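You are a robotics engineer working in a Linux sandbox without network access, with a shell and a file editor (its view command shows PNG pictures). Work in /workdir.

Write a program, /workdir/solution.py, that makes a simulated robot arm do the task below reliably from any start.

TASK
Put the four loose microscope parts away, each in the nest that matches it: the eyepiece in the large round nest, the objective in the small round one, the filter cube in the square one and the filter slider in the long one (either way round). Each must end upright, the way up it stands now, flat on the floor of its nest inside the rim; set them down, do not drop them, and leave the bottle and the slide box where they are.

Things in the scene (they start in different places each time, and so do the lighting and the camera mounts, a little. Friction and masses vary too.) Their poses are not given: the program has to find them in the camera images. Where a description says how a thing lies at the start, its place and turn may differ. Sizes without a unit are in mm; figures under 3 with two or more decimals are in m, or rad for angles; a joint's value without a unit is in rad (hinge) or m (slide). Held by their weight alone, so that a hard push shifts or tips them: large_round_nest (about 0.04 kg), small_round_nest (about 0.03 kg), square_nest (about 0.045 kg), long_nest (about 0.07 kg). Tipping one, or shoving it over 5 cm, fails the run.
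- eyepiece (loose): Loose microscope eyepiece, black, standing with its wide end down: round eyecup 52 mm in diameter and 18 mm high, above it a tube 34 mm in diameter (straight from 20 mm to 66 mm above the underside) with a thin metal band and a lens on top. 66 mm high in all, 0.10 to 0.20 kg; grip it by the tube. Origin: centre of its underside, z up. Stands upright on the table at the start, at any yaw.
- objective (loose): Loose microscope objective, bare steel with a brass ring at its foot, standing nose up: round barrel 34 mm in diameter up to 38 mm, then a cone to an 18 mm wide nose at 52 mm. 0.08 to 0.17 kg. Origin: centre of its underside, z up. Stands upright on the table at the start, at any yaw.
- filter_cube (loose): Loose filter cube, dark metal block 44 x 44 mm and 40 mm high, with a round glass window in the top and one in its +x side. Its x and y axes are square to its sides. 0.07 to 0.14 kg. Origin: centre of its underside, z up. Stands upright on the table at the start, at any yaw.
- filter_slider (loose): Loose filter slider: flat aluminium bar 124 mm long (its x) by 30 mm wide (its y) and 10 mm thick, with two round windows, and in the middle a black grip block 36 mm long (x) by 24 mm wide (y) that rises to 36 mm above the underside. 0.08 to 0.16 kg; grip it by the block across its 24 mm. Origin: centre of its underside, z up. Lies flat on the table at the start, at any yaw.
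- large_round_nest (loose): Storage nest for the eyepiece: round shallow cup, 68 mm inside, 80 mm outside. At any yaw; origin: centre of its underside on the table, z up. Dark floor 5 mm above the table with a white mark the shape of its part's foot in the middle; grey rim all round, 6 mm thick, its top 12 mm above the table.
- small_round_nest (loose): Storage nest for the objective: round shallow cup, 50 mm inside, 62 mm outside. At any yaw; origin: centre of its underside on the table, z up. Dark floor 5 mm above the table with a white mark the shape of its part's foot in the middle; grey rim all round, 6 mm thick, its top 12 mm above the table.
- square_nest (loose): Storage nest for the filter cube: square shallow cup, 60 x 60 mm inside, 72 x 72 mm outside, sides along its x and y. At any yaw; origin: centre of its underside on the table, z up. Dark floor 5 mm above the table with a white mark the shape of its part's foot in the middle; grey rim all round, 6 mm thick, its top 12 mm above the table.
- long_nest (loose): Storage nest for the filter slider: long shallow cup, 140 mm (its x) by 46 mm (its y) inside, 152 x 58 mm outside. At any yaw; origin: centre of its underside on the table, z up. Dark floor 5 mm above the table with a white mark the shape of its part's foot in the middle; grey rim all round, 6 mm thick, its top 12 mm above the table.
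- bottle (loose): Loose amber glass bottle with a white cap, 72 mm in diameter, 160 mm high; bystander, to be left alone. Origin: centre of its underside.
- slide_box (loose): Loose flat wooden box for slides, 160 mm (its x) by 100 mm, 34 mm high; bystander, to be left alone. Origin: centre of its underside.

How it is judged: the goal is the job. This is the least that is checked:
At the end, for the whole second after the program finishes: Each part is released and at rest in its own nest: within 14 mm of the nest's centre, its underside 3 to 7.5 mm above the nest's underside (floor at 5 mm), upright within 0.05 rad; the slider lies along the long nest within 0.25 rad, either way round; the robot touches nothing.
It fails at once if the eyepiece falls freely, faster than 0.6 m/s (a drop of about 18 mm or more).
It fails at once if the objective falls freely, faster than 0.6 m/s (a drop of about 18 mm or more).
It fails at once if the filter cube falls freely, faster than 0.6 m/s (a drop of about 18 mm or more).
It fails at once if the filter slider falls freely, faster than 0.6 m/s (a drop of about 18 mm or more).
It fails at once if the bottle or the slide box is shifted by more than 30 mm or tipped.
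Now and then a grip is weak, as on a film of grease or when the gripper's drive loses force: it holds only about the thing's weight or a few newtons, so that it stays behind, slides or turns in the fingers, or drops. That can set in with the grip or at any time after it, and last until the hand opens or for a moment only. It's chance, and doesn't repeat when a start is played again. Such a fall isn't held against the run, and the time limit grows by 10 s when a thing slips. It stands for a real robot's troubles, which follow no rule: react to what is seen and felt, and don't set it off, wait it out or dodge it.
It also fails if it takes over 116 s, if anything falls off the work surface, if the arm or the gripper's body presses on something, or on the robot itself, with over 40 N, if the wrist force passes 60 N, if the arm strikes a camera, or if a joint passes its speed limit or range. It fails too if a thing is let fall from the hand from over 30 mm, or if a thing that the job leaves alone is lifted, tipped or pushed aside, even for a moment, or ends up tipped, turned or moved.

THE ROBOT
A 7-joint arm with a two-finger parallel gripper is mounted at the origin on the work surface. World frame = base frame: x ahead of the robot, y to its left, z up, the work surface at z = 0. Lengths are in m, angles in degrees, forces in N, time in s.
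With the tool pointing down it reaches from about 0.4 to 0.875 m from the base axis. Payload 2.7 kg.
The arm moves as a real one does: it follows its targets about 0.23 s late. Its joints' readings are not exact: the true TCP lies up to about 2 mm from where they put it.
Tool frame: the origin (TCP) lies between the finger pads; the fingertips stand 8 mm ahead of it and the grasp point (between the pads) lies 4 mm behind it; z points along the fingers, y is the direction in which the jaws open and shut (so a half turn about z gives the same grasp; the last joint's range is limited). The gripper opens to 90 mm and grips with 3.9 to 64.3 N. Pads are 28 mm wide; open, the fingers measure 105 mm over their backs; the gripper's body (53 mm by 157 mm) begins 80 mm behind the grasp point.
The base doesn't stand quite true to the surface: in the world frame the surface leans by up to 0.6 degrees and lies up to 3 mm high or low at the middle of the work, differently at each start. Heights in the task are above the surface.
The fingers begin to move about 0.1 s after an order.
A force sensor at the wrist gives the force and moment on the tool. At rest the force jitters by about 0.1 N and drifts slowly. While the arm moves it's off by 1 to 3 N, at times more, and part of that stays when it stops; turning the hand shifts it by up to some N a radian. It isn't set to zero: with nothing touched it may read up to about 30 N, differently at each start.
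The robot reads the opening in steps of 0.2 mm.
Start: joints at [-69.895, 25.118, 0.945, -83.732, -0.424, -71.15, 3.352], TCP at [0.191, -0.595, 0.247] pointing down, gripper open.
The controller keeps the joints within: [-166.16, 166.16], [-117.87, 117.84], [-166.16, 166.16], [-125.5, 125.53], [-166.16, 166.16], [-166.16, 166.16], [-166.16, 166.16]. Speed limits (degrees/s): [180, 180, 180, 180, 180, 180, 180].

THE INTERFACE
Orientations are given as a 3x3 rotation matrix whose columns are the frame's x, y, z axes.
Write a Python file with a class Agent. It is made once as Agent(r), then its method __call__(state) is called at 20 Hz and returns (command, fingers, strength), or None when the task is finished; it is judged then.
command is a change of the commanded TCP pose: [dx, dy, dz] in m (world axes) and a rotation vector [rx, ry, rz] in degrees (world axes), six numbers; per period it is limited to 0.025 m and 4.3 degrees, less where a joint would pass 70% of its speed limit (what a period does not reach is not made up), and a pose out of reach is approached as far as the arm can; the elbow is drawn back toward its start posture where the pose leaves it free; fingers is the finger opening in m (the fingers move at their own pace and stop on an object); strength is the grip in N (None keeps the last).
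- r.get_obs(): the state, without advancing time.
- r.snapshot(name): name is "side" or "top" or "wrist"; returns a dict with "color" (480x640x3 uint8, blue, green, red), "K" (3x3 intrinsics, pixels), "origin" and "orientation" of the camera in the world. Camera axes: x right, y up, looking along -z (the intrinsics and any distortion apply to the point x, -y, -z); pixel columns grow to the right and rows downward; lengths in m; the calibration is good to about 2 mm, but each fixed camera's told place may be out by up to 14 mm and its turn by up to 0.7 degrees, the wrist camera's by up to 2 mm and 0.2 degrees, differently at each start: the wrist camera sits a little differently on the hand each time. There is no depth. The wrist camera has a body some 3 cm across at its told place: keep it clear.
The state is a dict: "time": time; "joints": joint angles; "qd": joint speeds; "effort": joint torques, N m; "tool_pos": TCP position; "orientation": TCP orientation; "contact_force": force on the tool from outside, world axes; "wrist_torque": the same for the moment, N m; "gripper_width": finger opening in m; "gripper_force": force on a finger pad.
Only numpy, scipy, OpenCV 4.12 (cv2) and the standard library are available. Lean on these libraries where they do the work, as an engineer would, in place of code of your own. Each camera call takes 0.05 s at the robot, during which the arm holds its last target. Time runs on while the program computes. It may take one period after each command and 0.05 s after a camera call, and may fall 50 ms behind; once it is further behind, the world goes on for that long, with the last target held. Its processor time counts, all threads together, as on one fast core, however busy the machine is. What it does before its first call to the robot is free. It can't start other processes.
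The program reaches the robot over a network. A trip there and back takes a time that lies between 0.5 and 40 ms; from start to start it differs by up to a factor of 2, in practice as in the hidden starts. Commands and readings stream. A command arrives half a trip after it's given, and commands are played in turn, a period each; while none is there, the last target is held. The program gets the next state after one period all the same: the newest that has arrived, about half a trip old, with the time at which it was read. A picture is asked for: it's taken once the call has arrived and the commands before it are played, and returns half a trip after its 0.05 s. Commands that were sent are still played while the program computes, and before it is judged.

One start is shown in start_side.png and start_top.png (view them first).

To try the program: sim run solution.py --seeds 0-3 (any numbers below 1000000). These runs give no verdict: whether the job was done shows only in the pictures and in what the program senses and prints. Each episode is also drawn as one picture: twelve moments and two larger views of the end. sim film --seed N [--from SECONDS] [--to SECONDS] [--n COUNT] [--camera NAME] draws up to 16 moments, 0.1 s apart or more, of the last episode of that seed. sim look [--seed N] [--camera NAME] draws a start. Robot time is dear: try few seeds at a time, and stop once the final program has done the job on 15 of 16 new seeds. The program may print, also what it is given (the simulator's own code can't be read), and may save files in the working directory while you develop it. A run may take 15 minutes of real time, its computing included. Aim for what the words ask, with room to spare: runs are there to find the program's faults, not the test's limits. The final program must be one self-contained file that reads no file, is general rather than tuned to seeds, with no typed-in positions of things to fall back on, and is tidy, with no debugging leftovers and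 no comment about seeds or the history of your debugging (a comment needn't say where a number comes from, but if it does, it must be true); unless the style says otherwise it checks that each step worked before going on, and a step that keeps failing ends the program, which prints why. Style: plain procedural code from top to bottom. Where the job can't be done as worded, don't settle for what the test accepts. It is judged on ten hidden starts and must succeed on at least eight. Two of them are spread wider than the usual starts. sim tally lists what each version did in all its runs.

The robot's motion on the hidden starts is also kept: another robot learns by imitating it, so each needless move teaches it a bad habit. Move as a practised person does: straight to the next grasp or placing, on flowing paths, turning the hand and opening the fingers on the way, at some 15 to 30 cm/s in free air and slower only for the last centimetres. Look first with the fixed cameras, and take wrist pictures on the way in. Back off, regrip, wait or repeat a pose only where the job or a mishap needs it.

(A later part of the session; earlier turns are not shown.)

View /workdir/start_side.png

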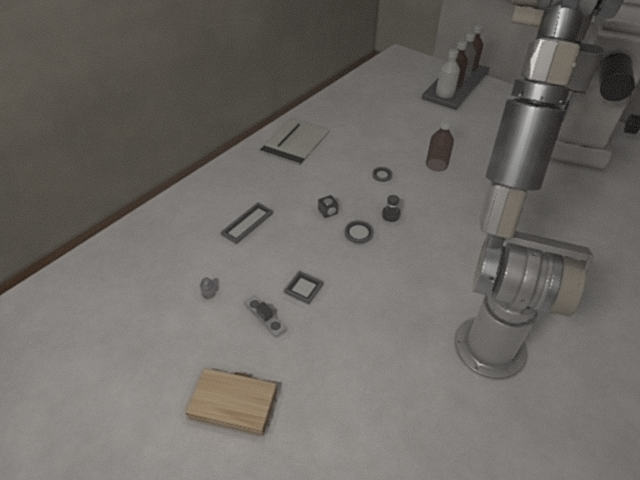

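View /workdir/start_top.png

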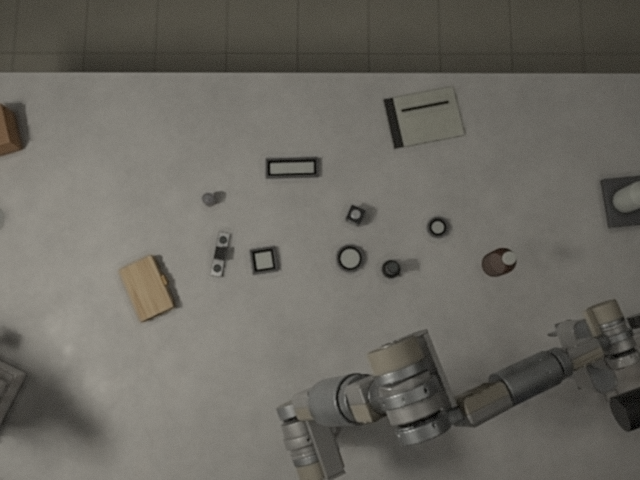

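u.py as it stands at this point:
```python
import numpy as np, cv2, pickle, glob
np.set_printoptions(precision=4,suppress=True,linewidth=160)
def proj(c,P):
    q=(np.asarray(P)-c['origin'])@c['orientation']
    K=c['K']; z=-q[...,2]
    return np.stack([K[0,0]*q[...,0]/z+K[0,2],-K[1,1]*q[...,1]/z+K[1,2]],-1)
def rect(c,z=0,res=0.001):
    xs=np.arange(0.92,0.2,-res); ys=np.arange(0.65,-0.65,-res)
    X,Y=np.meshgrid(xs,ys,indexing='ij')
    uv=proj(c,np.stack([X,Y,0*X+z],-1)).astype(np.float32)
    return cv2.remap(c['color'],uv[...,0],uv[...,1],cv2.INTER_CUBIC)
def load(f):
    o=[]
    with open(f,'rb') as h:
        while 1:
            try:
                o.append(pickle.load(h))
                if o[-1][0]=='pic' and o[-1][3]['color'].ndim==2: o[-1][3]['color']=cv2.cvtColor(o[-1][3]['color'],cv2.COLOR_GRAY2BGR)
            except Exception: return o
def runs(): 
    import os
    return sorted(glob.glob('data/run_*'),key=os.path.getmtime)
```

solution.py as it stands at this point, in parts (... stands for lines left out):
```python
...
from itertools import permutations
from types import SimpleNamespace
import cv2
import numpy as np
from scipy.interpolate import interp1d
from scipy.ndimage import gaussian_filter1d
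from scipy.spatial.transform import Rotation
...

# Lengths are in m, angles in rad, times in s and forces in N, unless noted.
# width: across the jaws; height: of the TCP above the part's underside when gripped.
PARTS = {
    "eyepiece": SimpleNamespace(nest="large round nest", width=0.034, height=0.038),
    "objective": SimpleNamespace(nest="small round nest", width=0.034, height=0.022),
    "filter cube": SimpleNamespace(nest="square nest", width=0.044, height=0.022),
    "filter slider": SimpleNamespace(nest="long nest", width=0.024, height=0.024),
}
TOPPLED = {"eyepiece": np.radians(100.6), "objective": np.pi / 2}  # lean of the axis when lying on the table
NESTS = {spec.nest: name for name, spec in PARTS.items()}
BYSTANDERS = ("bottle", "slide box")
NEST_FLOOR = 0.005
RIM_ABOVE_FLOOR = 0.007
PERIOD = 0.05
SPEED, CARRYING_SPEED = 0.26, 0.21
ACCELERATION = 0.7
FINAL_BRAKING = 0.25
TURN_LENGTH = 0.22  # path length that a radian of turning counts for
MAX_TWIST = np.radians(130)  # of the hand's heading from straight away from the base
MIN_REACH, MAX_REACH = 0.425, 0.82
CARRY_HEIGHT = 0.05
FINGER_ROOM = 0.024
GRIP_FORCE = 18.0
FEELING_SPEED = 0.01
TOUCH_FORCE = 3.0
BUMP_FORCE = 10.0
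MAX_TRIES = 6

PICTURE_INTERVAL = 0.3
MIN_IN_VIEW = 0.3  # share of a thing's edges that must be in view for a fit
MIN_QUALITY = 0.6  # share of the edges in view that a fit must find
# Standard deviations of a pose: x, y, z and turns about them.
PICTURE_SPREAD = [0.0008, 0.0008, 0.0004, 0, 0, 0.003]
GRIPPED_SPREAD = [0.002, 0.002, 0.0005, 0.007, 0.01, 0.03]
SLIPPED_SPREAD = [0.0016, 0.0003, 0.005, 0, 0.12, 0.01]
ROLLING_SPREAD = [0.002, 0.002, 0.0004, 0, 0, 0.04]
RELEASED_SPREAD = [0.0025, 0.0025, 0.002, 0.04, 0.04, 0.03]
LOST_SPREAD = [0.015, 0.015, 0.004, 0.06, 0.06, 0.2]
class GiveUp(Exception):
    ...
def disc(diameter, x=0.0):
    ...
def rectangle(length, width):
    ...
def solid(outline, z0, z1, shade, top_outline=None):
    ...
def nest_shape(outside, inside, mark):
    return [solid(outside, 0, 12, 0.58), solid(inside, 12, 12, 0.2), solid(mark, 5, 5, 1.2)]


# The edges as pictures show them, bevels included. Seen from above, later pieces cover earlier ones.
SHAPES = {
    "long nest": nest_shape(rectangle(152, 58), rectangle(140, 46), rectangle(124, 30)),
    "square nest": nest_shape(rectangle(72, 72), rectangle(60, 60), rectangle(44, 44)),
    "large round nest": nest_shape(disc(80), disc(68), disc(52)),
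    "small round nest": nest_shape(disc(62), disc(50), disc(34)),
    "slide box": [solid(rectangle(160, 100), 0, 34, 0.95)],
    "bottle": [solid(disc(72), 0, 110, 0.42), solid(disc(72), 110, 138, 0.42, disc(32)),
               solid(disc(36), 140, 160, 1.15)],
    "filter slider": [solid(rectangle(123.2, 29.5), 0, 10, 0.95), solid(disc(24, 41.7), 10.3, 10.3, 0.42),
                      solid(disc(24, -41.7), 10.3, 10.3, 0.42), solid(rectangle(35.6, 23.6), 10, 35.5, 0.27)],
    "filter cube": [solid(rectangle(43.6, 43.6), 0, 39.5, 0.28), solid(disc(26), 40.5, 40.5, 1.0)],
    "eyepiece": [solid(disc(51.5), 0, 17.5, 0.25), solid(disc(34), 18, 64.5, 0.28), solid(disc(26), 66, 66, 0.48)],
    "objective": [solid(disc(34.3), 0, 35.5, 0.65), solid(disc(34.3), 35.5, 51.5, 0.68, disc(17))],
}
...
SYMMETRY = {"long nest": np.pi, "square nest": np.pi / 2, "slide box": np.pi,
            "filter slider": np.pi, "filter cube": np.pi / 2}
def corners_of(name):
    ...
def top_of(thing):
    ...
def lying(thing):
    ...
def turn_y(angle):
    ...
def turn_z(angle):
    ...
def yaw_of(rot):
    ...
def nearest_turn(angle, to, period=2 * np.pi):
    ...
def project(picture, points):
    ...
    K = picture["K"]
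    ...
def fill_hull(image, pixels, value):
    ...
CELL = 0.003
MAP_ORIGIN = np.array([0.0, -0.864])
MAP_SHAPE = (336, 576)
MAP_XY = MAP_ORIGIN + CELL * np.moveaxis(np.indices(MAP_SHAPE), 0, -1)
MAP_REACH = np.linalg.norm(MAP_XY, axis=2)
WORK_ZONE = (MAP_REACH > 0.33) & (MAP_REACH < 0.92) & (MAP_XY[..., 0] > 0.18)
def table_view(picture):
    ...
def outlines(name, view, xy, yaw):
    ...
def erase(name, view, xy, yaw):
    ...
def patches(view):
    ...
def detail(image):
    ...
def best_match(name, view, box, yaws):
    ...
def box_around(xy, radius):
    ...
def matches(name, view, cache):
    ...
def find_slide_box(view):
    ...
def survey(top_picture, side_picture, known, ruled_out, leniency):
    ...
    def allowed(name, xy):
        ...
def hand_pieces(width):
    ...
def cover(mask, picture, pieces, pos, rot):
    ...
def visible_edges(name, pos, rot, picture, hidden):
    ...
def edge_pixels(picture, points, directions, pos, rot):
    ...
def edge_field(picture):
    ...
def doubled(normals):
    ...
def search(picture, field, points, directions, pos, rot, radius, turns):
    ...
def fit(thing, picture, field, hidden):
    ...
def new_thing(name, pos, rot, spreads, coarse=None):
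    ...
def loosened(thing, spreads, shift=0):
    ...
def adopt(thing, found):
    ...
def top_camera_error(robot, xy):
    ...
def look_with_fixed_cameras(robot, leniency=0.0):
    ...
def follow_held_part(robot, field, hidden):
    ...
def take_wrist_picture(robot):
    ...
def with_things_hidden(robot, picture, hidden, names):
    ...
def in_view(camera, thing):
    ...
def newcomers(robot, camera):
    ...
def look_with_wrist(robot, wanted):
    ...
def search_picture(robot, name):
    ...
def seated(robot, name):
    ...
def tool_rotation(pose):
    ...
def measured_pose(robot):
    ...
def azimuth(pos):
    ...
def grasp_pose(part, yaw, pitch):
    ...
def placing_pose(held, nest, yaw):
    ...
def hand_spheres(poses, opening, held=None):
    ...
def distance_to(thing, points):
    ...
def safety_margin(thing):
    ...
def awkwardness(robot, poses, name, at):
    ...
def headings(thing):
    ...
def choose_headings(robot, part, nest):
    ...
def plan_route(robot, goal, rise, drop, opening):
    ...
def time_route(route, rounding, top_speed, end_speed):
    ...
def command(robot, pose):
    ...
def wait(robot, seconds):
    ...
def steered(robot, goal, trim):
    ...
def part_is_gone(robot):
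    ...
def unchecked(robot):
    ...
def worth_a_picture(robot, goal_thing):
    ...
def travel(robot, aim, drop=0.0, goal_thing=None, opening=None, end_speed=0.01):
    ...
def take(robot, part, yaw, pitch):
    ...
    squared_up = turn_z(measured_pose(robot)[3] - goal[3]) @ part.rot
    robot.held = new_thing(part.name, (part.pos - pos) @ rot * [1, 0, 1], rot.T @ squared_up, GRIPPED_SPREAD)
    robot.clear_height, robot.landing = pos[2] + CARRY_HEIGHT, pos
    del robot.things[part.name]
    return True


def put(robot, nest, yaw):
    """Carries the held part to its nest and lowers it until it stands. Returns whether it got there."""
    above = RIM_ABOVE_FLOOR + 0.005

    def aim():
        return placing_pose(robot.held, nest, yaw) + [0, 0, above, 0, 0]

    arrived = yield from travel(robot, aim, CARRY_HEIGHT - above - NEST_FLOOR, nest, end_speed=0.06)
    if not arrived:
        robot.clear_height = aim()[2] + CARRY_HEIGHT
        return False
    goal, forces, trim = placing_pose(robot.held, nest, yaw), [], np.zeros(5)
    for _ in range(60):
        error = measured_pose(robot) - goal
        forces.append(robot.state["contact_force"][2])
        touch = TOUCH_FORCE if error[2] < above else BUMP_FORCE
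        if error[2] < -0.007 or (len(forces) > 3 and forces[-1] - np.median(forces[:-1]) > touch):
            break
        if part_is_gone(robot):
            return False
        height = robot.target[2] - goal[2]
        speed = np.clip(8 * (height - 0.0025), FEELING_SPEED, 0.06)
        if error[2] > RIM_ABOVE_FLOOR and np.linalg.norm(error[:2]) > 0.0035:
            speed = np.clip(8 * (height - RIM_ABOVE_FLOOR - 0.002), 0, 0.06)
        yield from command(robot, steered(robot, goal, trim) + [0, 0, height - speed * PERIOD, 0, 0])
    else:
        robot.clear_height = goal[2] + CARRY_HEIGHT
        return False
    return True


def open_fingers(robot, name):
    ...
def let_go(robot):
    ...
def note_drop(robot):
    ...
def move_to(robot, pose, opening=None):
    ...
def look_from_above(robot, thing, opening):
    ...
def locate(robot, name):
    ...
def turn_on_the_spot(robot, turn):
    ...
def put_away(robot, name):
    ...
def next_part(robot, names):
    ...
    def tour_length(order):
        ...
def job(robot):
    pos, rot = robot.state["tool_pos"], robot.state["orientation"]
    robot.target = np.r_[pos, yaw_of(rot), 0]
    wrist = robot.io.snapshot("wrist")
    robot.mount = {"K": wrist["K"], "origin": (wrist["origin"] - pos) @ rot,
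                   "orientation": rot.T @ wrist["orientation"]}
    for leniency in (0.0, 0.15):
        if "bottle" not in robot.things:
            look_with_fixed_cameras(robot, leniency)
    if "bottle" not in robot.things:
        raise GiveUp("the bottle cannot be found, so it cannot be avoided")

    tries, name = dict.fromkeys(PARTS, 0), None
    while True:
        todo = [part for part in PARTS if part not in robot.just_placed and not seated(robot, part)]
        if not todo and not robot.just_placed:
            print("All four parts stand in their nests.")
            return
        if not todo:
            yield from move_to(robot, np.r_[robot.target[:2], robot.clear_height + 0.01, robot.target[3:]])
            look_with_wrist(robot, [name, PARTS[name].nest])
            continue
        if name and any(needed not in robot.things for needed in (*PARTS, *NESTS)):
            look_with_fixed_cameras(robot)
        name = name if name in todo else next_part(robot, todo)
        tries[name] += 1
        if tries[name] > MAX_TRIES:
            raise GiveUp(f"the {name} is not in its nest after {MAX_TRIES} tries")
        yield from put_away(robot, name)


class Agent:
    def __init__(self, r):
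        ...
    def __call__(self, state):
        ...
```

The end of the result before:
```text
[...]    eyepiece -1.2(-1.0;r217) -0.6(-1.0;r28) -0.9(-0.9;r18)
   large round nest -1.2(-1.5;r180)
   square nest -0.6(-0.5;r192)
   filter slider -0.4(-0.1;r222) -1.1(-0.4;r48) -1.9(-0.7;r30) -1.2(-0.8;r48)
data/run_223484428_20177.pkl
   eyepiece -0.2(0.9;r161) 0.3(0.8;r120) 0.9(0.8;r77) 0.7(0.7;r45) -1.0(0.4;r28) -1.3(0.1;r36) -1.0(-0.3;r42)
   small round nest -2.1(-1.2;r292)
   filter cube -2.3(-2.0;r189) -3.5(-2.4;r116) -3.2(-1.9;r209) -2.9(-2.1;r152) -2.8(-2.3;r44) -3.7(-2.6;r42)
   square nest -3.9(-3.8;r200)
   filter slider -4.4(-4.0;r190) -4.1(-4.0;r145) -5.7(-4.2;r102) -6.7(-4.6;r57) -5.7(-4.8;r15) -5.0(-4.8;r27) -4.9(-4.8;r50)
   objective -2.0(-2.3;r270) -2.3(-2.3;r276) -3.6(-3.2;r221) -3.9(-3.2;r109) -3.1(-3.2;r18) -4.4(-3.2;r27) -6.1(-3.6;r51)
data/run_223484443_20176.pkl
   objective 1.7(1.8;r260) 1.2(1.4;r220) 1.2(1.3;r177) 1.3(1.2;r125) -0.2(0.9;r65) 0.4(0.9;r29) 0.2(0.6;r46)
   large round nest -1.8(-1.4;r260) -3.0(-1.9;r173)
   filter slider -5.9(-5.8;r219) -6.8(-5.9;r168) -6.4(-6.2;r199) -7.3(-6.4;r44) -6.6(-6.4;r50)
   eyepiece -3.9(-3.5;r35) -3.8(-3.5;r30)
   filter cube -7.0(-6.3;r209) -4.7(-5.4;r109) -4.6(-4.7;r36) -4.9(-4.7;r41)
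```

```bash
cd /workdir; python3 - <<'E'
exec(open('ed.py').read())
R("width=0.024, height=0.024","width=0.024, height=0.026")
R("0, 10, 0.95), solid(disc(24, 41.7), 10.3, 10.3, 0.42)","0, 9.3, 0.95), solid(disc(24, 41.7), 9.6, 9.6, 0.42)")
R("-41.7), 10.3, 10.3, 0.42), solid(rectangle(35.6, 23.6), 10, 35.5","-41.7), 9.6, 9.6, 0.42), solid(rectangle(35.6, 23.6), 9.3, 34.7")
R("solid(disc(34.3), 0, 35.5, 0.65), solid(disc(34.3), 35.5, 51.5","solid(disc(34.3), 0, 36, 0.65), solid(disc(34.3), 36, 52")
R("TOUCH_FORCE = 3.0\nBUMP_FORCE = 10.0","LIGHT_TOUCH, FIRM_TOUCH, BUMP_FORCE = 1.5, 3.0, 10.0")
R('''        touch = TOUCH_FORCE if error[2] < above else BUMP_FORCE
        if error[2] < -0.007 or (len(forces) > 3 and forces[-1] - np.median(forces[:-1]) > touch):
''','''        if error[2] < -0.007 or touches(forces, error[2]):
''')
R('''def put(robot''','''def touches(forces, height):
    """Whether the upward forces read so far show contact. The nearer the floor, the less it takes."""
    if len(forces) < 5:
        return False
    rise = np.array(forces[-2:]) - np.median(forces[-12:-2])
    if height < 0.006 and rise.min() > LIGHT_TOUCH:
        return True
    return rise[-1] > (FIRM_TOUCH if height < 0.012 else BUMP_FORCE)


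def put(robot''')
R('''            print("All four parts stand in their nests.")
''','''            for part, spec in PARTS.items():
                offset = np.linalg.norm((robot.things[part].pos - robot.things[spec.nest].pos)[:2])
                print(f"The {part} stands in its nest, {1000 * offset:.1f} mm from the middle.")
''')
W()
E
cat > prof.py <<'E'
from u import *; import sys
L=[(t,a) for k,t,a,b in load(sys.argv[1]) if k=='st']; t=np.array([x[0] for x in L]); P=np.array([a['tool_pos'] for _,a in L]); v=np.linalg.norm(np.gradient(P,t,axis=0),axis=1); w=np.array([a['gripper_width'] for _,a in L])
im=np.full((800,1800,3),255,np.uint8)
for y,c,o in ((v*1000,(0,0,255),350),(P[:,2]*1400,(255,0,0),780),(w*1400,(0,160,0),780)): cv2.polylines(im,[np.c_[t*38,o-y].astype(np.int32)],False,c,1,cv2.LINE_AA)
for y in (0,150,300): cv2.line(im,(0,350-y),(1340,350-y),(200,200,200))
cv2.polylines(im,[np.c_[1350+(P[:,0]-.15)*700,400-P[:,1]*650].astype(np.int32)],False,(0,0,0),1,cv2.LINE_AA)
cv2.imwrite('m.png',im)
E
python3 prof.py data/run_223484443_20176.pkl; cat solution.py; awk 'length>120' solution.py
```

View /workdir/m.png

```text
"""Puts four microscope parts away in their nests.

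The fixed cameras say roughly where everything is. On the way to each part and nest, the edges of its
shape are fitted to wrist pictures and the path is corrected in flight. The same fit watches the part
in the hand and checks it in its nest. A part is lowered until the wrist feels the floor. One that slips
out, or does not end up seated, is looked for and taken again; a round one that has toppled is taken
with the hand tilted and stood up on the way to its nest.
"""
from itertools import permutations
from types import SimpleNamespace

import cv2
import numpy as np
from scipy.interpolate import interp1d
from scipy.ndimage import gaussian_filter1d
from scipy.spatial.transform import Rotation

cv2.setNumThreads(1)

# Lengths are in m, angles in rad, times in s and forces in N, unless noted.
# width: across the jaws; height: of the TCP above the part's underside when gripped.
PARTS = {
    "eyepiece": SimpleNamespace(nest="large round nest", width=0.034, height=0.038),
    "objective": SimpleNamespace(nest="small round nest", width=0.034, height=0.022),
    "filter cube": SimpleNamespace(nest="square nest", width=0.044, height=0.022),
    "filter slider": SimpleNamespace(nest="long nest", width=0.024, height=0.026),
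}
TOPPLED = {"eyepiece": np.radians(100.6), "objective": np.pi / 2}  # lean of the axis when lying on the table
NESTS = {spec.nest: name for name, spec in PARTS.items()}
BYSTANDERS = ("bottle", "slide box")
NEST_FLOOR = 0.005
RIM_ABOVE_FLOOR = 0.007

PERIOD = 0.05
SPEED, CARRYING_SPEED = 0.26, 0.21
ACCELERATION = 0.7
FINAL_BRAKING = 0.25
TURN_LENGTH = 0.22  # path length that a radian of turning counts for
MAX_TWIST = np.radians(130)  # of the hand's heading from straight away from the base
MIN_REACH, MAX_REACH = 0.425, 0.82
CARRY_HEIGHT = 0.05
FINGER_ROOM = 0.024
GRIP_FORCE = 18.0
FEELING_SPEED = 0.01
LIGHT_TOUCH, FIRM_TOUCH, BUMP_FORCE = 1.5, 3.0, 10.0
MAX_TRIES = 6

PICTURE_INTERVAL = 0.3
MIN_IN_VIEW = 0.3  # share of a thing's edges that must be in view for a fit
MIN_QUALITY = 0.6  # share of the edges in view that a fit must find
# Standard deviations of a pose: x, y, z and turns about them.
PICTURE_SPREAD = [0.0008, 0.0008, 0.0004, 0, 0, 0.003]
GRIPPED_SPREAD = [0.002, 0.002, 0.0005, 0.007, 0.01, 0.03]
SLIPPED_SPREAD = [0.0016, 0.0003, 0.005, 0, 0.12, 0.01]
ROLLING_SPREAD = [0.002, 0.002, 0.0004, 0, 0, 0.04]
RELEASED_SPREAD = [0.0025, 0.0025, 0.002, 0.04, 0.04, 0.03]
LOST_SPREAD = [0.015, 0.015, 0.004, 0.06, 0.06, 0.2]


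class GiveUp(Exception):
    """A step keeps failing."""


# ---------------------------------------------------------------- shapes
def disc(diameter, x=0.0):
    angles = np.linspace(0, 2 * np.pi, 32, endpoint=False)
    return np.c_[x + diameter / 2 * np.cos(angles), diameter / 2 * np.sin(angles)]


def rectangle(length, width):
    return np.array([[1, 1], [-1, 1], [-1, -1], [1, -1]]) * [length / 2, width / 2]


def solid(outline, z0, z1, shade, top_outline=None):
    """A convex piece, given in mm. Its shade is its brightness relative to the table."""
    top_outline = outline if top_outline is None else top_outline
    low = np.c_[outline, np.full(len(outline), z0)] / 1000
    high = np.c_[top_outline, np.full(len(outline), z1)] / 1000
    return SimpleNamespace(low=low, high=high, corners=np.r_[low, high], flat=z0 == z1, shade=shade)


def nest_shape(outside, inside, mark):
    return [solid(outside, 0, 12, 0.58), solid(inside, 12, 12, 0.2), solid(mark, 5, 5, 1.2)]


# The edges as pictures show them, bevels included. Seen from above, later pieces cover earlier ones.
SHAPES = {
    "long nest": nest_shape(rectangle(152, 58), rectangle(140, 46), rectangle(124, 30)),
    "square nest": nest_shape(rectangle(72, 72), rectangle(60, 60), rectangle(44, 44)),
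    "large round nest": nest_shape(disc(80), disc(68), disc(52)),
    "small round nest": nest_shape(disc(62), disc(50), disc(34)),
    "slide box": [solid(rectangle(160, 100), 0, 34, 0.95)],
    "bottle": [solid(disc(72), 0, 110, 0.42), solid(disc(72), 110, 138, 0.42, disc(32)),
               solid(disc(36), 140, 160, 1.15)],
    "filter slider": [solid(rectangle(123.2, 29.5), 0, 9.3, 0.95), solid(disc(24, 41.7), 9.6, 9.6, 0.42),
                      solid(disc(24, -41.7), 9.6, 9.6, 0.42), solid(rectangle(35.6, 23.6), 9.3, 34.7, 0.27)],
    "filter cube": [solid(rectangle(43.6, 43.6), 0, 39.5, 0.28), solid(disc(26), 40.5, 40.5, 1.0)],
    "eyepiece": [solid(disc(51.5), 0, 17.5, 0.25), solid(disc(34), 18, 64.5, 0.28), solid(disc(26), 66, 66, 0.48)],
    "objective": [solid(disc(34.3), 0, 36, 0.65), solid(disc(34.3), 36, 52, 0.68, disc(17))],
}
# The turn after which a thing looks the same again; the things not listed are round.
SYMMETRY = {"long nest": np.pi, "square nest": np.pi / 2, "slide box": np.pi,
            "filter slider": np.pi, "filter cube": np.pi / 2}


def corners_of(name):
    return [piece.corners for piece in SHAPES[name] if not piece.flat]


def top_of(thing):
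    return thing.pos[2] + np.max(np.vstack(corners_of(thing.name)) @ thing.rot[2])


def lying(thing):
    return abs(thing.rot[2, 2]) < 0.3


def turn_y(angle):
    return Rotation.from_rotvec([0, angle, 0]).as_matrix()


def turn_z(angle):
    return Rotation.from_rotvec([0, 0, angle]).as_matrix()


def yaw_of(rot):
    return np.arctan2(rot[1, 0], rot[0, 0])


def nearest_turn(angle, to, period=2 * np.pi):
    return to + (angle - to + period / 2) % period - period / 2


def project(picture, points):
    local = (points - picture["origin"]) @ picture["orientation"]
    K = picture["K"]
    depth = np.maximum(-local[..., 2], 0.01)
    return np.stack([K[0, 2] + K[0, 0] * local[..., 0] / depth, K[1, 2] - K[1, 1] * local[..., 1] / depth], -1)


def fill_hull(image, pixels, value):
    hull = cv2.convexHull(np.round(pixels * 16).astype(np.int32))
    cv2.fillConvexPoly(image, hull, value, shift=4)


# ---------------------------------------------------------------- fixed cameras
CELL = 0.003
MAP_ORIGIN = np.array([0.0, -0.864])
MAP_SHAPE = (336, 576)
MAP_XY = MAP_ORIGIN + CELL * np.moveaxis(np.indices(MAP_SHAPE), 0, -1)
MAP_REACH = np.linalg.norm(MAP_XY, axis=2)
WORK_ZONE = (MAP_REACH > 0.33) & (MAP_REACH < 0.92) & (MAP_XY[..., 0] > 0.18)


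def table_view(picture):
    """The picture laid out on the table plane, as brightness and redness relative to the bare table."""
    pixels = project(picture, np.dstack([MAP_XY, np.zeros(MAP_SHAPE)])).astype(np.float32)
    flat = cv2.remap(picture["color"], pixels, None, cv2.INTER_LINEAR, borderMode=cv2.BORDER_REPLICATE)
    table = cv2.resize(cv2.medianBlur(flat[::2, ::2], 41), MAP_SHAPE[::-1])
    ratio = (flat.astype(np.float32) + 1) / (table.astype(np.float32) + 1)
    return SimpleNamespace(eye=picture["origin"], grey=ratio.mean(2),
                           red=(ratio[..., 2] + 0.1) / (ratio[..., 0] + 0.1))


def outlines(name, view, xy, yaw):
    """The corners of each piece of a standing thing as the view shows them, in map cells."""
    pieces = []
    for piece in SHAPES[name]:
        ray = piece.corners @ turn_z(yaw).T + [*xy, 0] - view.eye
        pieces.append((view.eye[:2] - ray[:, :2] * view.eye[2] / ray[:, 2:] - MAP_ORIGIN) / CELL)
    return pieces


def erase(name, view, xy, yaw):
    covered = np.zeros(MAP_SHAPE, np.uint8)
    for cells in outlines(name, view, xy, yaw):
        fill_hull(covered, cells[:, ::-1], 1)
    covered = cv2.dilate(covered, np.ones((5, 5))) > 0
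    view.grey[covered] = 1


def patches(view):
    """Bounding boxes (row, column, end row, end column) of what is not bare table."""
    marked = cv2.blur(view.grey, (3, 3)) < 0.82
    marked = cv2.morphologyEx((marked & WORK_ZONE).astype(np.uint8), cv2.MORPH_CLOSE, np.ones((5, 5)))
    stats = cv2.connectedComponentsWithStats(marked)[2][1:]
    return [(row, col, row + rows, col + cols) for col, row, cols, rows, area in stats if area > 30]


def detail(image):
    return image - cv2.GaussianBlur(image, (0, 0), 4)


def best_match(name, view, box, yaws):
    """The best (score, xy, yaw) for a thing whose origin lies in a box of map cells."""
    low, high = np.array(box[:2]), np.array(box[2:])
    centre = (low + high) // 2
    best = (0.0, MAP_ORIGIN + CELL * centre, 0.0)
    for yaw in yaws:
        pieces = [cells - centre for cells in outlines(name, view, MAP_ORIGIN + CELL * centre, yaw)]
        first = np.floor(np.vstack(pieces).min(0)).astype(int) - 4
        size = np.ceil(np.vstack(pieces).max(0)).astype(int) + 5 - first
        drawing = np.ones(size * 2, np.float32)
        for piece, cells in zip(SHAPES[name], pieces):
            fill_hull(drawing, (cells - first)[:, ::-1] * 2, piece.shade)
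        template = detail(cv2.GaussianBlur(drawing, (0, 0), 1.4)[::2, ::2])
        start, stop = np.maximum(low + first, 0), np.minimum(high + first + size, MAP_SHAPE)
        if (stop - start < size).any():
            continue
        window = detail(view.grey[start[0]:stop[0], start[1]:stop[1]])
        _, score, _, (col, row) = cv2.minMaxLoc(cv2.matchTemplate(window, template, cv2.TM_CCOEFF_NORMED))
        contrast = window[row:row + size[0], col:col + size[1]].std() / template.std()
        score *= min(1, 1.8 * contrast, 1.8 / max(contrast, 0.01))
        if score > best[0]:
            best = (score, MAP_ORIGIN + CELL * (start - first + [row, col]), yaw)
    return best


def box_around(xy, radius):
    return tuple(np.round((np.r_[xy - radius, xy + radius] - np.tile(MAP_ORIGIN, 2)) / CELL).astype(int))


def matches(name, view, cache):
    """The best match of a thing in each patch that is large enough for it."""
    size = np.ptp(SHAPES[name][0].low[:, 0]) / CELL
    yaws = np.arange(0, SYMMETRY.get(name, 0.1) - 0.01, min(0.2, 5 / size))
    boxes = [box for box in patches(view) if np.hypot(box[2] - box[0], box[3] - box[1]) > 0.75 * size]
    for box in boxes:
        if (name, box) not in cache:
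            cache[name, box] = best_match(name, view, box, yaws)
    return [cache[name, box] for box in boxes]


def find_slide_box(view):
    """The wooden patch that is nearest to the box in size, as (xy, yaw), or None."""
    wood = ((cv2.blur(view.red, (3, 3)) > 1.1) & (view.grey > 0.7)).astype(np.uint8)
    wood = cv2.morphologyEx(wood, cv2.MORPH_OPEN, np.ones((7, 7)))
    options = []
    for contour in cv2.findContours(wood, cv2.RETR_EXTERNAL, cv2.CHAIN_APPROX_SIMPLE)[0]:
        corners = MAP_ORIGIN + CELL * cv2.boxPoints(cv2.minAreaRect(contour))[:, ::-1]
        short, long = sorted([corners[1] - corners[0], corners[2] - corners[1]], key=np.linalg.norm)
        misfit = abs(np.linalg.norm(long) - 0.165) + abs(np.linalg.norm(short) - 0.105)
        xy = corners.mean(0) + (view.eye[:2] - corners.mean(0)) * 0.025 / view.eye[2]
        if misfit < 0.05 and np.linalg.norm(xy) < 0.95:
            options.append((misfit, xy, np.arctan2(long[1], long[0])))
    return min(options, key=lambda option: option[0])[1:] if options else None


def survey(top_picture, side_picture, known, ruled_out, leniency):
    """Finds the things that are not known yet, the plainest first, taking each out of both views.

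    `known` and the result are {name: (xy, yaw)} in the top camera's reckoning; `ruled_out` lists
    (name, xy) where a thing has proved not to be; `leniency` lowers the score that a match needs. The two
    bright metal parts change their looks with the light, so they are sought last, in both views together.
    """
    def allowed(name, xy):
        return all(np.linalg.norm(xy - place) > 0.04 for other, place in ruled_out if other == name)

    top, side = table_view(top_picture), table_view(side_picture)
    found, cache = dict(known), {}
    box = "slide box" not in found and find_slide_box(top)
    if box:
        found["slide box"] = box
    for name, (xy, yaw) in found.items():
        erase(name, top, xy, yaw)

    shiny = ("filter slider", "objective")
    while True:
        options = [(score, xy, yaw, name) for name in SHAPES if name not in (*found, *shiny, "slide box")
                   for score, xy, yaw in matches(name, top, cache) if score > 0.5 - leniency and allowed(name, xy)]
        if not options:
            break
        _, xy, yaw, name = max(options, key=lambda option: option[0])
        found[name] = xy, yaw
        erase(name, top, xy, yaw)

    in_side = {name: best_match(name, side, box_around(xy, 0.05), [yaw]) for name, (xy, yaw) in found.items()}
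    shifts = {name: xy - found[name][0] for name, (score, xy, _) in in_side.items() if score > 0.55}
    shift = np.median(list(shifts.values()), axis=0) if shifts else np.zeros(2)
    for name, (xy, yaw) in found.items():
        erase(name, side, xy + shifts.get(name, shift), yaw)

    for name in [name for name in shiny if name not in found]:
        places = [(xy, yaw) for _, xy, yaw in matches(name, top, {})]
        places += [(xy - shift, yaw) for _, xy, yaw in matches(name, side, {})]
        options = []
        for xy, yaw in places:
            side_score, side_xy, _ = best_match(name, side, box_around(xy + shift, 0.02), [yaw])
            top_score, top_xy, _ = best_match(name, top, box_around(side_xy - shift, 0.012), [yaw])
            score = (side_score + top_score) / 2
            if any(np.linalg.norm(top_xy - other) < 0.063 for other, _ in found.values()):
                score *= 0.75  # more likely that thing's shadow
            if score > 0.4 - leniency and allowed(name, top_xy) and 0.36 < np.linalg.norm(top_xy) < 0.88:
                options.append((score, top_xy, side_xy, yaw))
        if options:
            _, top_xy, side_xy, yaw = max(options, key=lambda option: option[0])
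            found[name] = (top_xy + side_xy - shift) / 2, yaw
            erase(name, top, top_xy, yaw)
            erase(name, side, side_xy, yaw)
    return {name: place for name, place in found.items() if name not in known}


# ---------------------------------------------------------------- wrist camera
def hand_pieces(width):
    """Corners of the gripper's body and of the fingers in the tool frame."""
    pieces = [np.array([[x * half, y, z] for z, half in ((-0.084, 0.016), (-0.1, 0.028), (-0.13, 0.028))
                        for x in (-1, 1) for y in (-0.085, 0.085)])]
    for side in (-1, 1):
        sections = ((0.009, 0.011, 0.006), (-0.03, 0.015, 0.013), (-0.07, 0.013, 0.022))
        pieces.append(np.array([[x * half, side * (width / 2 + y), z] for z, half, thick in sections
                                for x in (-1, 1) for y in (-0.002, thick)]))
        pieces.append(np.array([[x, side * (width / 2 + y), z] for x in (-0.014, 0.014)
                                for y in (0.0, 0.06) for z in (-0.07, -0.084)]))
    return pieces


def cover(mask, picture, pieces, pos, rot):
    for corners in pieces:
        fill_hull(mask, project(picture, corners @ rot.T + pos), 1)


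def visible_edges(name, pos, rot, picture, hidden):
    """Points every few mm along the edges that the camera can see, in the thing's frame, with their
< truncated lines 324-797 >
...obot.just_placed if robot.things[part].sightings < 2 for name in (part, PARTS[part].nest)]


def worth_a_picture(robot, goal_thing):
    pos, rot = robot.state["tool_pos"], robot.state["orientation"]
    camera = {"K": robot.mount["K"], "origin": pos + rot @ robot.mount["origin"],
              "orientation": rot @ robot.mount["orientation"]}
    wanted = [robot.things[name] for name in unchecked(robot)] + ([goal_thing] if goal_thing else [])
    return bool(robot.held or newcomers(robot, camera) or any(in_view(camera, thing) for thing in wanted))


def travel(robot, aim, drop=0.0, goal_thing=None, opening=None, end_speed=0.01):
    """Flows to the pose that aim() gives, following it as wrist pictures on the way refine it.

    The hand first rises clear of what it was at, and sets its fingers to `opening` then. It ends straight
    down by `drop`, but not before the wrist camera has confirmed `goal_thing`. Returns whether it got there.
    """
    planned = aim()
    rise = max(robot.clear_height - robot.target[2], 0)
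    width = robot.state["gripper_width"]
    route = plan_route(robot, planned, rise, drop, max(opening or 0, width))
    times, poses, left = time_route(route, *((0.013, CARRYING_SPEED) if robot.held else (0.02, SPEED)), end_speed)
    pose_at = interp1d(times, poses, axis=0, bounds_error=False, fill_value=(poses[0], poses[-1]))
    clear_from = np.interp(rise, left[0] - left, times)
    descent_from = np.interp(-drop, -left, times)
    largest_step = np.array([0.004, 0.004, 0.002, 0.02, 0.02])
    correction, clock, pace, elapsed = np.zeros(5), 0.0, 1.0, PERIOD
    began = robot.state["time"]
    pictured = -np.inf if robot.held else began
    calm = robot.state["contact_force"]
    while clock < times[-1]:
        now = robot.state["time"]
        if part_is_gone(robot) or now - began > times[-1] + 1.5:
            return False
        calm = calm + 0.1 * (robot.state["contact_force"] - calm)
        if now - began > 0.6 and np.linalg.norm(robot.state["contact_force"] - calm) > BUMP_FORCE:
            yield from command(robot, measured_pose(robot))
            return False
        pending = aim() - planned - correction if clock > min(clear_from, descent_from) else np.zeros(5)
        correction += np.clip(0.35 * pending, -largest_step, largest_step)
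        unsure = goal_thing and (not goal_thing.sightings or np.linalg.norm(pending[:2]) > 0.003)
        losing_part = robot.held and robot.state["gripper_width"] < width - 0.001
        width = robot.state["gripper_width"]
        pace = np.clip(pace + (-0.34 if losing_part or (unsure and clock > descent_from) else 0.34), 0, 1)
        clock += pace * elapsed
        if opening and clock > clear_from:
            robot.fingers = opening
        # The arm holds its target while a picture is taken; leading by half of that keeps the motion even.
        picture_due = now - pictured > PICTURE_INTERVAL and worth_a_picture(robot, goal_thing)
        yield from command(robot, pose_at(clock + picture_due * pace * PERIOD / 2) + correction)
        elapsed = 2 * PERIOD if picture_due else PERIOD
        if picture_due:
            pictured = now
            look_with_wrist(robot, ([goal_thing.name] if goal_thing else []) + unchecked(robot))
    return True


# ---------------------------------------------------------------- the job
def take(robot, part, yaw, pitch):
    """Goes to a part and grips it. Returns whether it is in the hand."""
    spec = PARTS[part.name]
    drop = top_of(part) + 0.045 - grasp_pose(part, yaw, pitch)[2]
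    arrived = yield from travel(robot, lambda: grasp_pose(part, yaw, pitch), drop, part, spec.width + FINGER_ROOM)
    robot.just_placed = []
    robot.clear_height = top_of(part) + 0.035
    if not arrived:
        return False
    goal, width, trim = grasp_pose(part, yaw, pitch), np.inf, np.zeros(5)
    for _ in range(40):
        error = goal - measured_pose(robot)
        if abs(error[2]) < 0.008 and np.linalg.norm(error[:2]) < 0.004:
            robot.fingers = 0.0
        squeezing = robot.state["gripper_force"] > 0.5
        if robot.fingers == 0 and squeezing and width - robot.state["gripper_width"] < 0.001:
            break
        width = robot.state["gripper_width"]
        yield from command(robot, robot.target if squeezing else steered(robot, goal, trim))
    if abs(robot.state["gripper_width"] - spec.width) > 0.004:
        return False
    pos, rot = robot.state["tool_pos"], robot.state["orientation"]
    squared_up = turn_z(measured_pose(robot)[3] - goal[3]) @ part.rot
    robot.held = new_thing(part.name, (part.pos - pos) @ rot * [1, 0, 1], rot.T @ squared_up, GRIPPED_SPREAD)
    robot.clear_height, robot.landing = pos[2] + CARRY_HEIGHT, pos
    del robot.things[part.name]
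    return True


def touches(forces, height):
    """Whether the upward forces read so far show contact. The nearer the floor, the less it takes."""
    if len(forces) < 5:
        return False
    rise = np.array(forces[-2:]) - np.median(forces[-12:-2])
    if height < 0.006 and rise.min() > LIGHT_TOUCH:
        return True
    return rise[-1] > (FIRM_TOUCH if height < 0.012 else BUMP_FORCE)


def put(robot, nest, yaw):
    """Carries the held part to its nest and lowers it until it stands. Returns whether it got there."""
    above = RIM_ABOVE_FLOOR + 0.005

    def aim():
        return placing_pose(robot.held, nest, yaw) + [0, 0, above, 0, 0]

    arrived = yield from travel(robot, aim, CARRY_HEIGHT - above - NEST_FLOOR, nest, end_speed=0.06)
    if not arrived:
        robot.clear_height = aim()[2] + CARRY_HEIGHT
        return False
    goal, forces, trim = placing_pose(robot.held, nest, yaw), [], np.zeros(5)
    for _ in range(60):
        error = measured_pose(robot) - goal
        forces.append(robot.state["contact_force"][2])
        if error[2] < -0.007 or touches(forces, error[2]):
            break
        if part_is_gone(robot):
            return False
        height = robot.target[2] - goal[2]
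        speed = np.clip(8 * (height - 0.0025), FEELING_SPEED, 0.06)
        if error[2] > RIM_ABOVE_FLOOR and np.linalg.norm(error[:2]) > 0.0035:
            speed = np.clip(8 * (height - RIM_ABOVE_FLOOR - 0.002), 0, 0.06)
        yield from command(robot, steered(robot, goal, trim) + [0, 0, height - speed * PERIOD, 0, 0])
    else:
        robot.clear_height = goal[2] + CARRY_HEIGHT
        return False
    return True


def open_fingers(robot, name):
    """Stops pressing down and opens the fingers."""
    robot.fingers = PARTS[name].width + FINGER_ROOM
    rest = np.r_[robot.target[:2], robot.state["tool_pos"][2] + 0.0005, robot.target[3:]]
    for _ in range(20):
        yield from command(robot, rest)
        if robot.state["gripper_width"] > PARTS[name].width + 0.002:
            return
    raise GiveUp("the fingers do not open")


def let_go(robot):
    held, pos, rot = robot.held, robot.state["tool_pos"], robot.state["orientation"]
    part = new_thing(held.name, pos + rot @ held.pos, rot @ held.rot, RELEASED_SPREAD)
    robot.things[held.name], robot.held = part, None
    robot.just_placed = [part.name]
    robot.clear_height = top_of(part) + 0.035
    yield from open_fingers(robot, part.name)


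def note_drop(robot):
    """Notes about where the part that slipped out is, and doubts the things it may have knocked."""
    name, robot.held = robot.held.name, None
    print(f"The {name} slipped out of the fingers.")
    for thing in robot.things.values():
        if thing.name not in BYSTANDERS and np.linalg.norm((thing.pos - robot.landing)[:2]) < 0.1:
            thing.cov, thing.sightings = loosened(thing, [0.006, 0.006, 0, 0, 0, 0.1]).cov, 0
    robot.things[name] = new_thing(name, robot.landing * [1, 1, 0], np.eye(3), LOST_SPREAD)
    robot.clear_height = robot.target[2] + 0.02


def move_to(robot, pose, opening=None):
    yield from travel(robot, lambda: pose, opening=opening)
    robot.clear_height, robot.just_placed = 0.0, []
    yield from wait(robot, 0.3)


def look_from_above(robot, thing, opening):
    """Looks down on where a thing should be, until it is found at rest. Returns whether it was."""
    yaw = azimuth(thing.pos) + np.clip(robot.target[3] - azimuth(thing.pos), -2, 2)
    for _ in range(15):
        before = thing.pos
        view = np.r_[before[:2] - 0.04 * np.array([np.cos(yaw), np.sin(yaw)]), 0.13, yaw, 0]
        view[:2] *= max(1, 0.4 / np.linalg.norm(view[:2]))
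        if np.linalg.norm(view - robot.target) > 0.03:
            yield from move_to(robot, view, opening)
        if not search_picture(robot, thing.name):
            return False
        if not lying(thing) or np.linalg.norm(thing.pos - before) < 0.001:
            return True
        yield from wait(robot, 0.3)  # it may still be rolling
    return False


def locate(robot, name):
    """Finds a thing that is not where it was expected: from above that place, or else in the fixed cameras."""
    opening = None if robot.held else 0.09
    for _ in range(3):
        if name not in robot.things:
            look_with_fixed_cameras(robot)
        if name not in robot.things:
            aside = -0.9 if robot.target[1] > 0 else 0.9
            yield from move_to(robot, np.array([0.5 * np.cos(aside), 0.5 * np.sin(aside), 0.22, aside, 0]), opening)
            look_with_fixed_cameras(robot, leniency=0.15)
        if name in robot.things:
            thing = robot.things[name]
            if (yield from look_from_above(robot, thing, opening)):
                return
            if thing.coarse is not None:
                robot.ruled_out.append((name, thing.coarse))
            del robot.things[name]
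    raise GiveUp(f"the {name} cannot be found in a pose that the hand can take it from")


def turn_on_the_spot(robot, turn):
    """Lifts the held part a little, turns it about the vertical and lays it down again."""
    goal = measured_pose(robot) + [0, 0, 0, turn, 0]
    robot.clear_height = goal[2] + 0.025
    if (yield from travel(robot, lambda: goal, drop=0.025)):
        yield from wait(robot, 0.3)
        yield from let_go(robot)
    elif part_is_gone(robot):
        note_drop(robot)
    else:
        raise GiveUp(f"there is no room to turn the {robot.held.name}")


def put_away(robot, name):
    """One try at taking a part and standing it in its nest."""
    nest_name = PARTS[name].nest
    for needed in (name, nest_name):
        thing = robot.things.get(needed)
        if not thing or (needed == name and not thing.sightings and thing.coarse is None):
            yield from locate(robot, needed)
    if seated(robot, name):
        return
    part, nest = robot.things[name], robot.things[nest_name]
    take_yaw, tilt, put_yaw = choose_headings(robot, part, nest)
    turn = nearest_turn(take_yaw - azimuth(part.rot[:, 2]), 0) if lying(part) else 0
    must_turn = abs(turn) > 0.1
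    if must_turn:
        take_yaw, tilt = nearest_turn(take_yaw - turn / 2, azimuth(part.pos), np.pi) - turn / 2, 0
    if not (yield from take(robot, part, take_yaw, tilt)):
        print(f"The {name} was not gripped.")
        yield from open_fingers(robot, name)
        yield from locate(robot, name)
        return
    if must_turn:
        yield from turn_on_the_spot(robot, turn)
        yield from locate(robot, name)
        return
    for _ in range(3):
        if (yield from put(robot, robot.things[nest_name], put_yaw)):
            yield from let_go(robot)
            robot.things[name].pos[2] = robot.things[nest_name].pos[2] + NEST_FLOOR
            return
        if not part_is_gone(robot):
            yield from locate(robot, nest_name)
        if part_is_gone(robot):
            note_drop(robot)
            yield from locate(robot, name)
            return
    raise GiveUp(f"the {name} cannot be lowered into the {nest_name}")


def next_part(robot, names):
    """The part to begin with so that the tour of those in sight is shortest."""
    def tour_length(order):
        stops = [robot.things[stop].pos[:2] for name in order for stop in (name, PARTS[name].nest)]
        return np.linalg.norm(np.diff([robot.target[:2]] + stops, axis=0), axis=1).sum()

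    in_sight = [name for name in names if name in robot.things and PARTS[name].nest in robot.things]
    return min(permutations(in_sight), key=tour_length)[0] if in_sight else names[0]


def job(robot):
    pos, rot = robot.state["tool_pos"], robot.state["orientation"]
    robot.target = np.r_[pos, yaw_of(rot), 0]
    wrist = robot.io.snapshot("wrist")
    robot.mount = {"K": wrist["K"], "origin": (wrist["origin"] - pos) @ rot,
                   "orientation": rot.T @ wrist["orientation"]}
    for leniency in (0.0, 0.15):
        if "bottle" not in robot.things:
            look_with_fixed_cameras(robot, leniency)
    if "bottle" not in robot.things:
        raise GiveUp("the bottle cannot be found, so it cannot be avoided")

    tries, name = dict.fromkeys(PARTS, 0), None
    while True:
        todo = [part for part in PARTS if part not in robot.just_placed and not seated(robot, part)]
        if not todo and not robot.just_placed:
            for part, spec in PARTS.items():
                offset = np.linalg.norm((robot.things[part].pos - robot.things[spec.nest].pos)[:2])
                print(f"The {part} stands in its nest, {1000 * offset:.1f} mm from the middle.")
            return
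        if not todo:
            yield from move_to(robot, np.r_[robot.target[:2], robot.clear_height + 0.01, robot.target[3:]])
            look_with_wrist(robot, [name, PARTS[name].nest])
            continue
        if name and any(needed not in robot.things for needed in (*PARTS, *NESTS)):
            look_with_fixed_cameras(robot)
        name = name if name in todo else next_part(robot, todo)
        tries[name] += 1
        if tries[name] > MAX_TRIES:
            raise GiveUp(f"the {name} is not in its nest after {MAX_TRIES} tries")
        yield from put_away(robot, name)


class Agent:
    def __init__(self, r):
        self.robot = SimpleNamespace(
            io=r,
            state=None,
            target=None,  # the commanded hand pose
            fingers=0.09,  # the commanded opening
            mount=None,  # the wrist camera in the tool frame
            things={},  # what stands on the table, by name
            held=None,  # the part in the hand, in the tool frame
            landing=None,  # where the held part would come down
            just_placed=[],  # the part that is still to be checked in its nest
            clear_height=0.0,  # how high the hand has to rise before it moves across
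            corrections={},  # the top camera's xy and its error for each confirmed thing
            ruled_out=[],
        )
        self.commands = job(self.robot)

    def __call__(self, state):
        self.robot.state = state
        try:
            return next(self.commands, None)
        except GiveUp as reason:
            print(f"Giving up: {reason}.")
            return None
```

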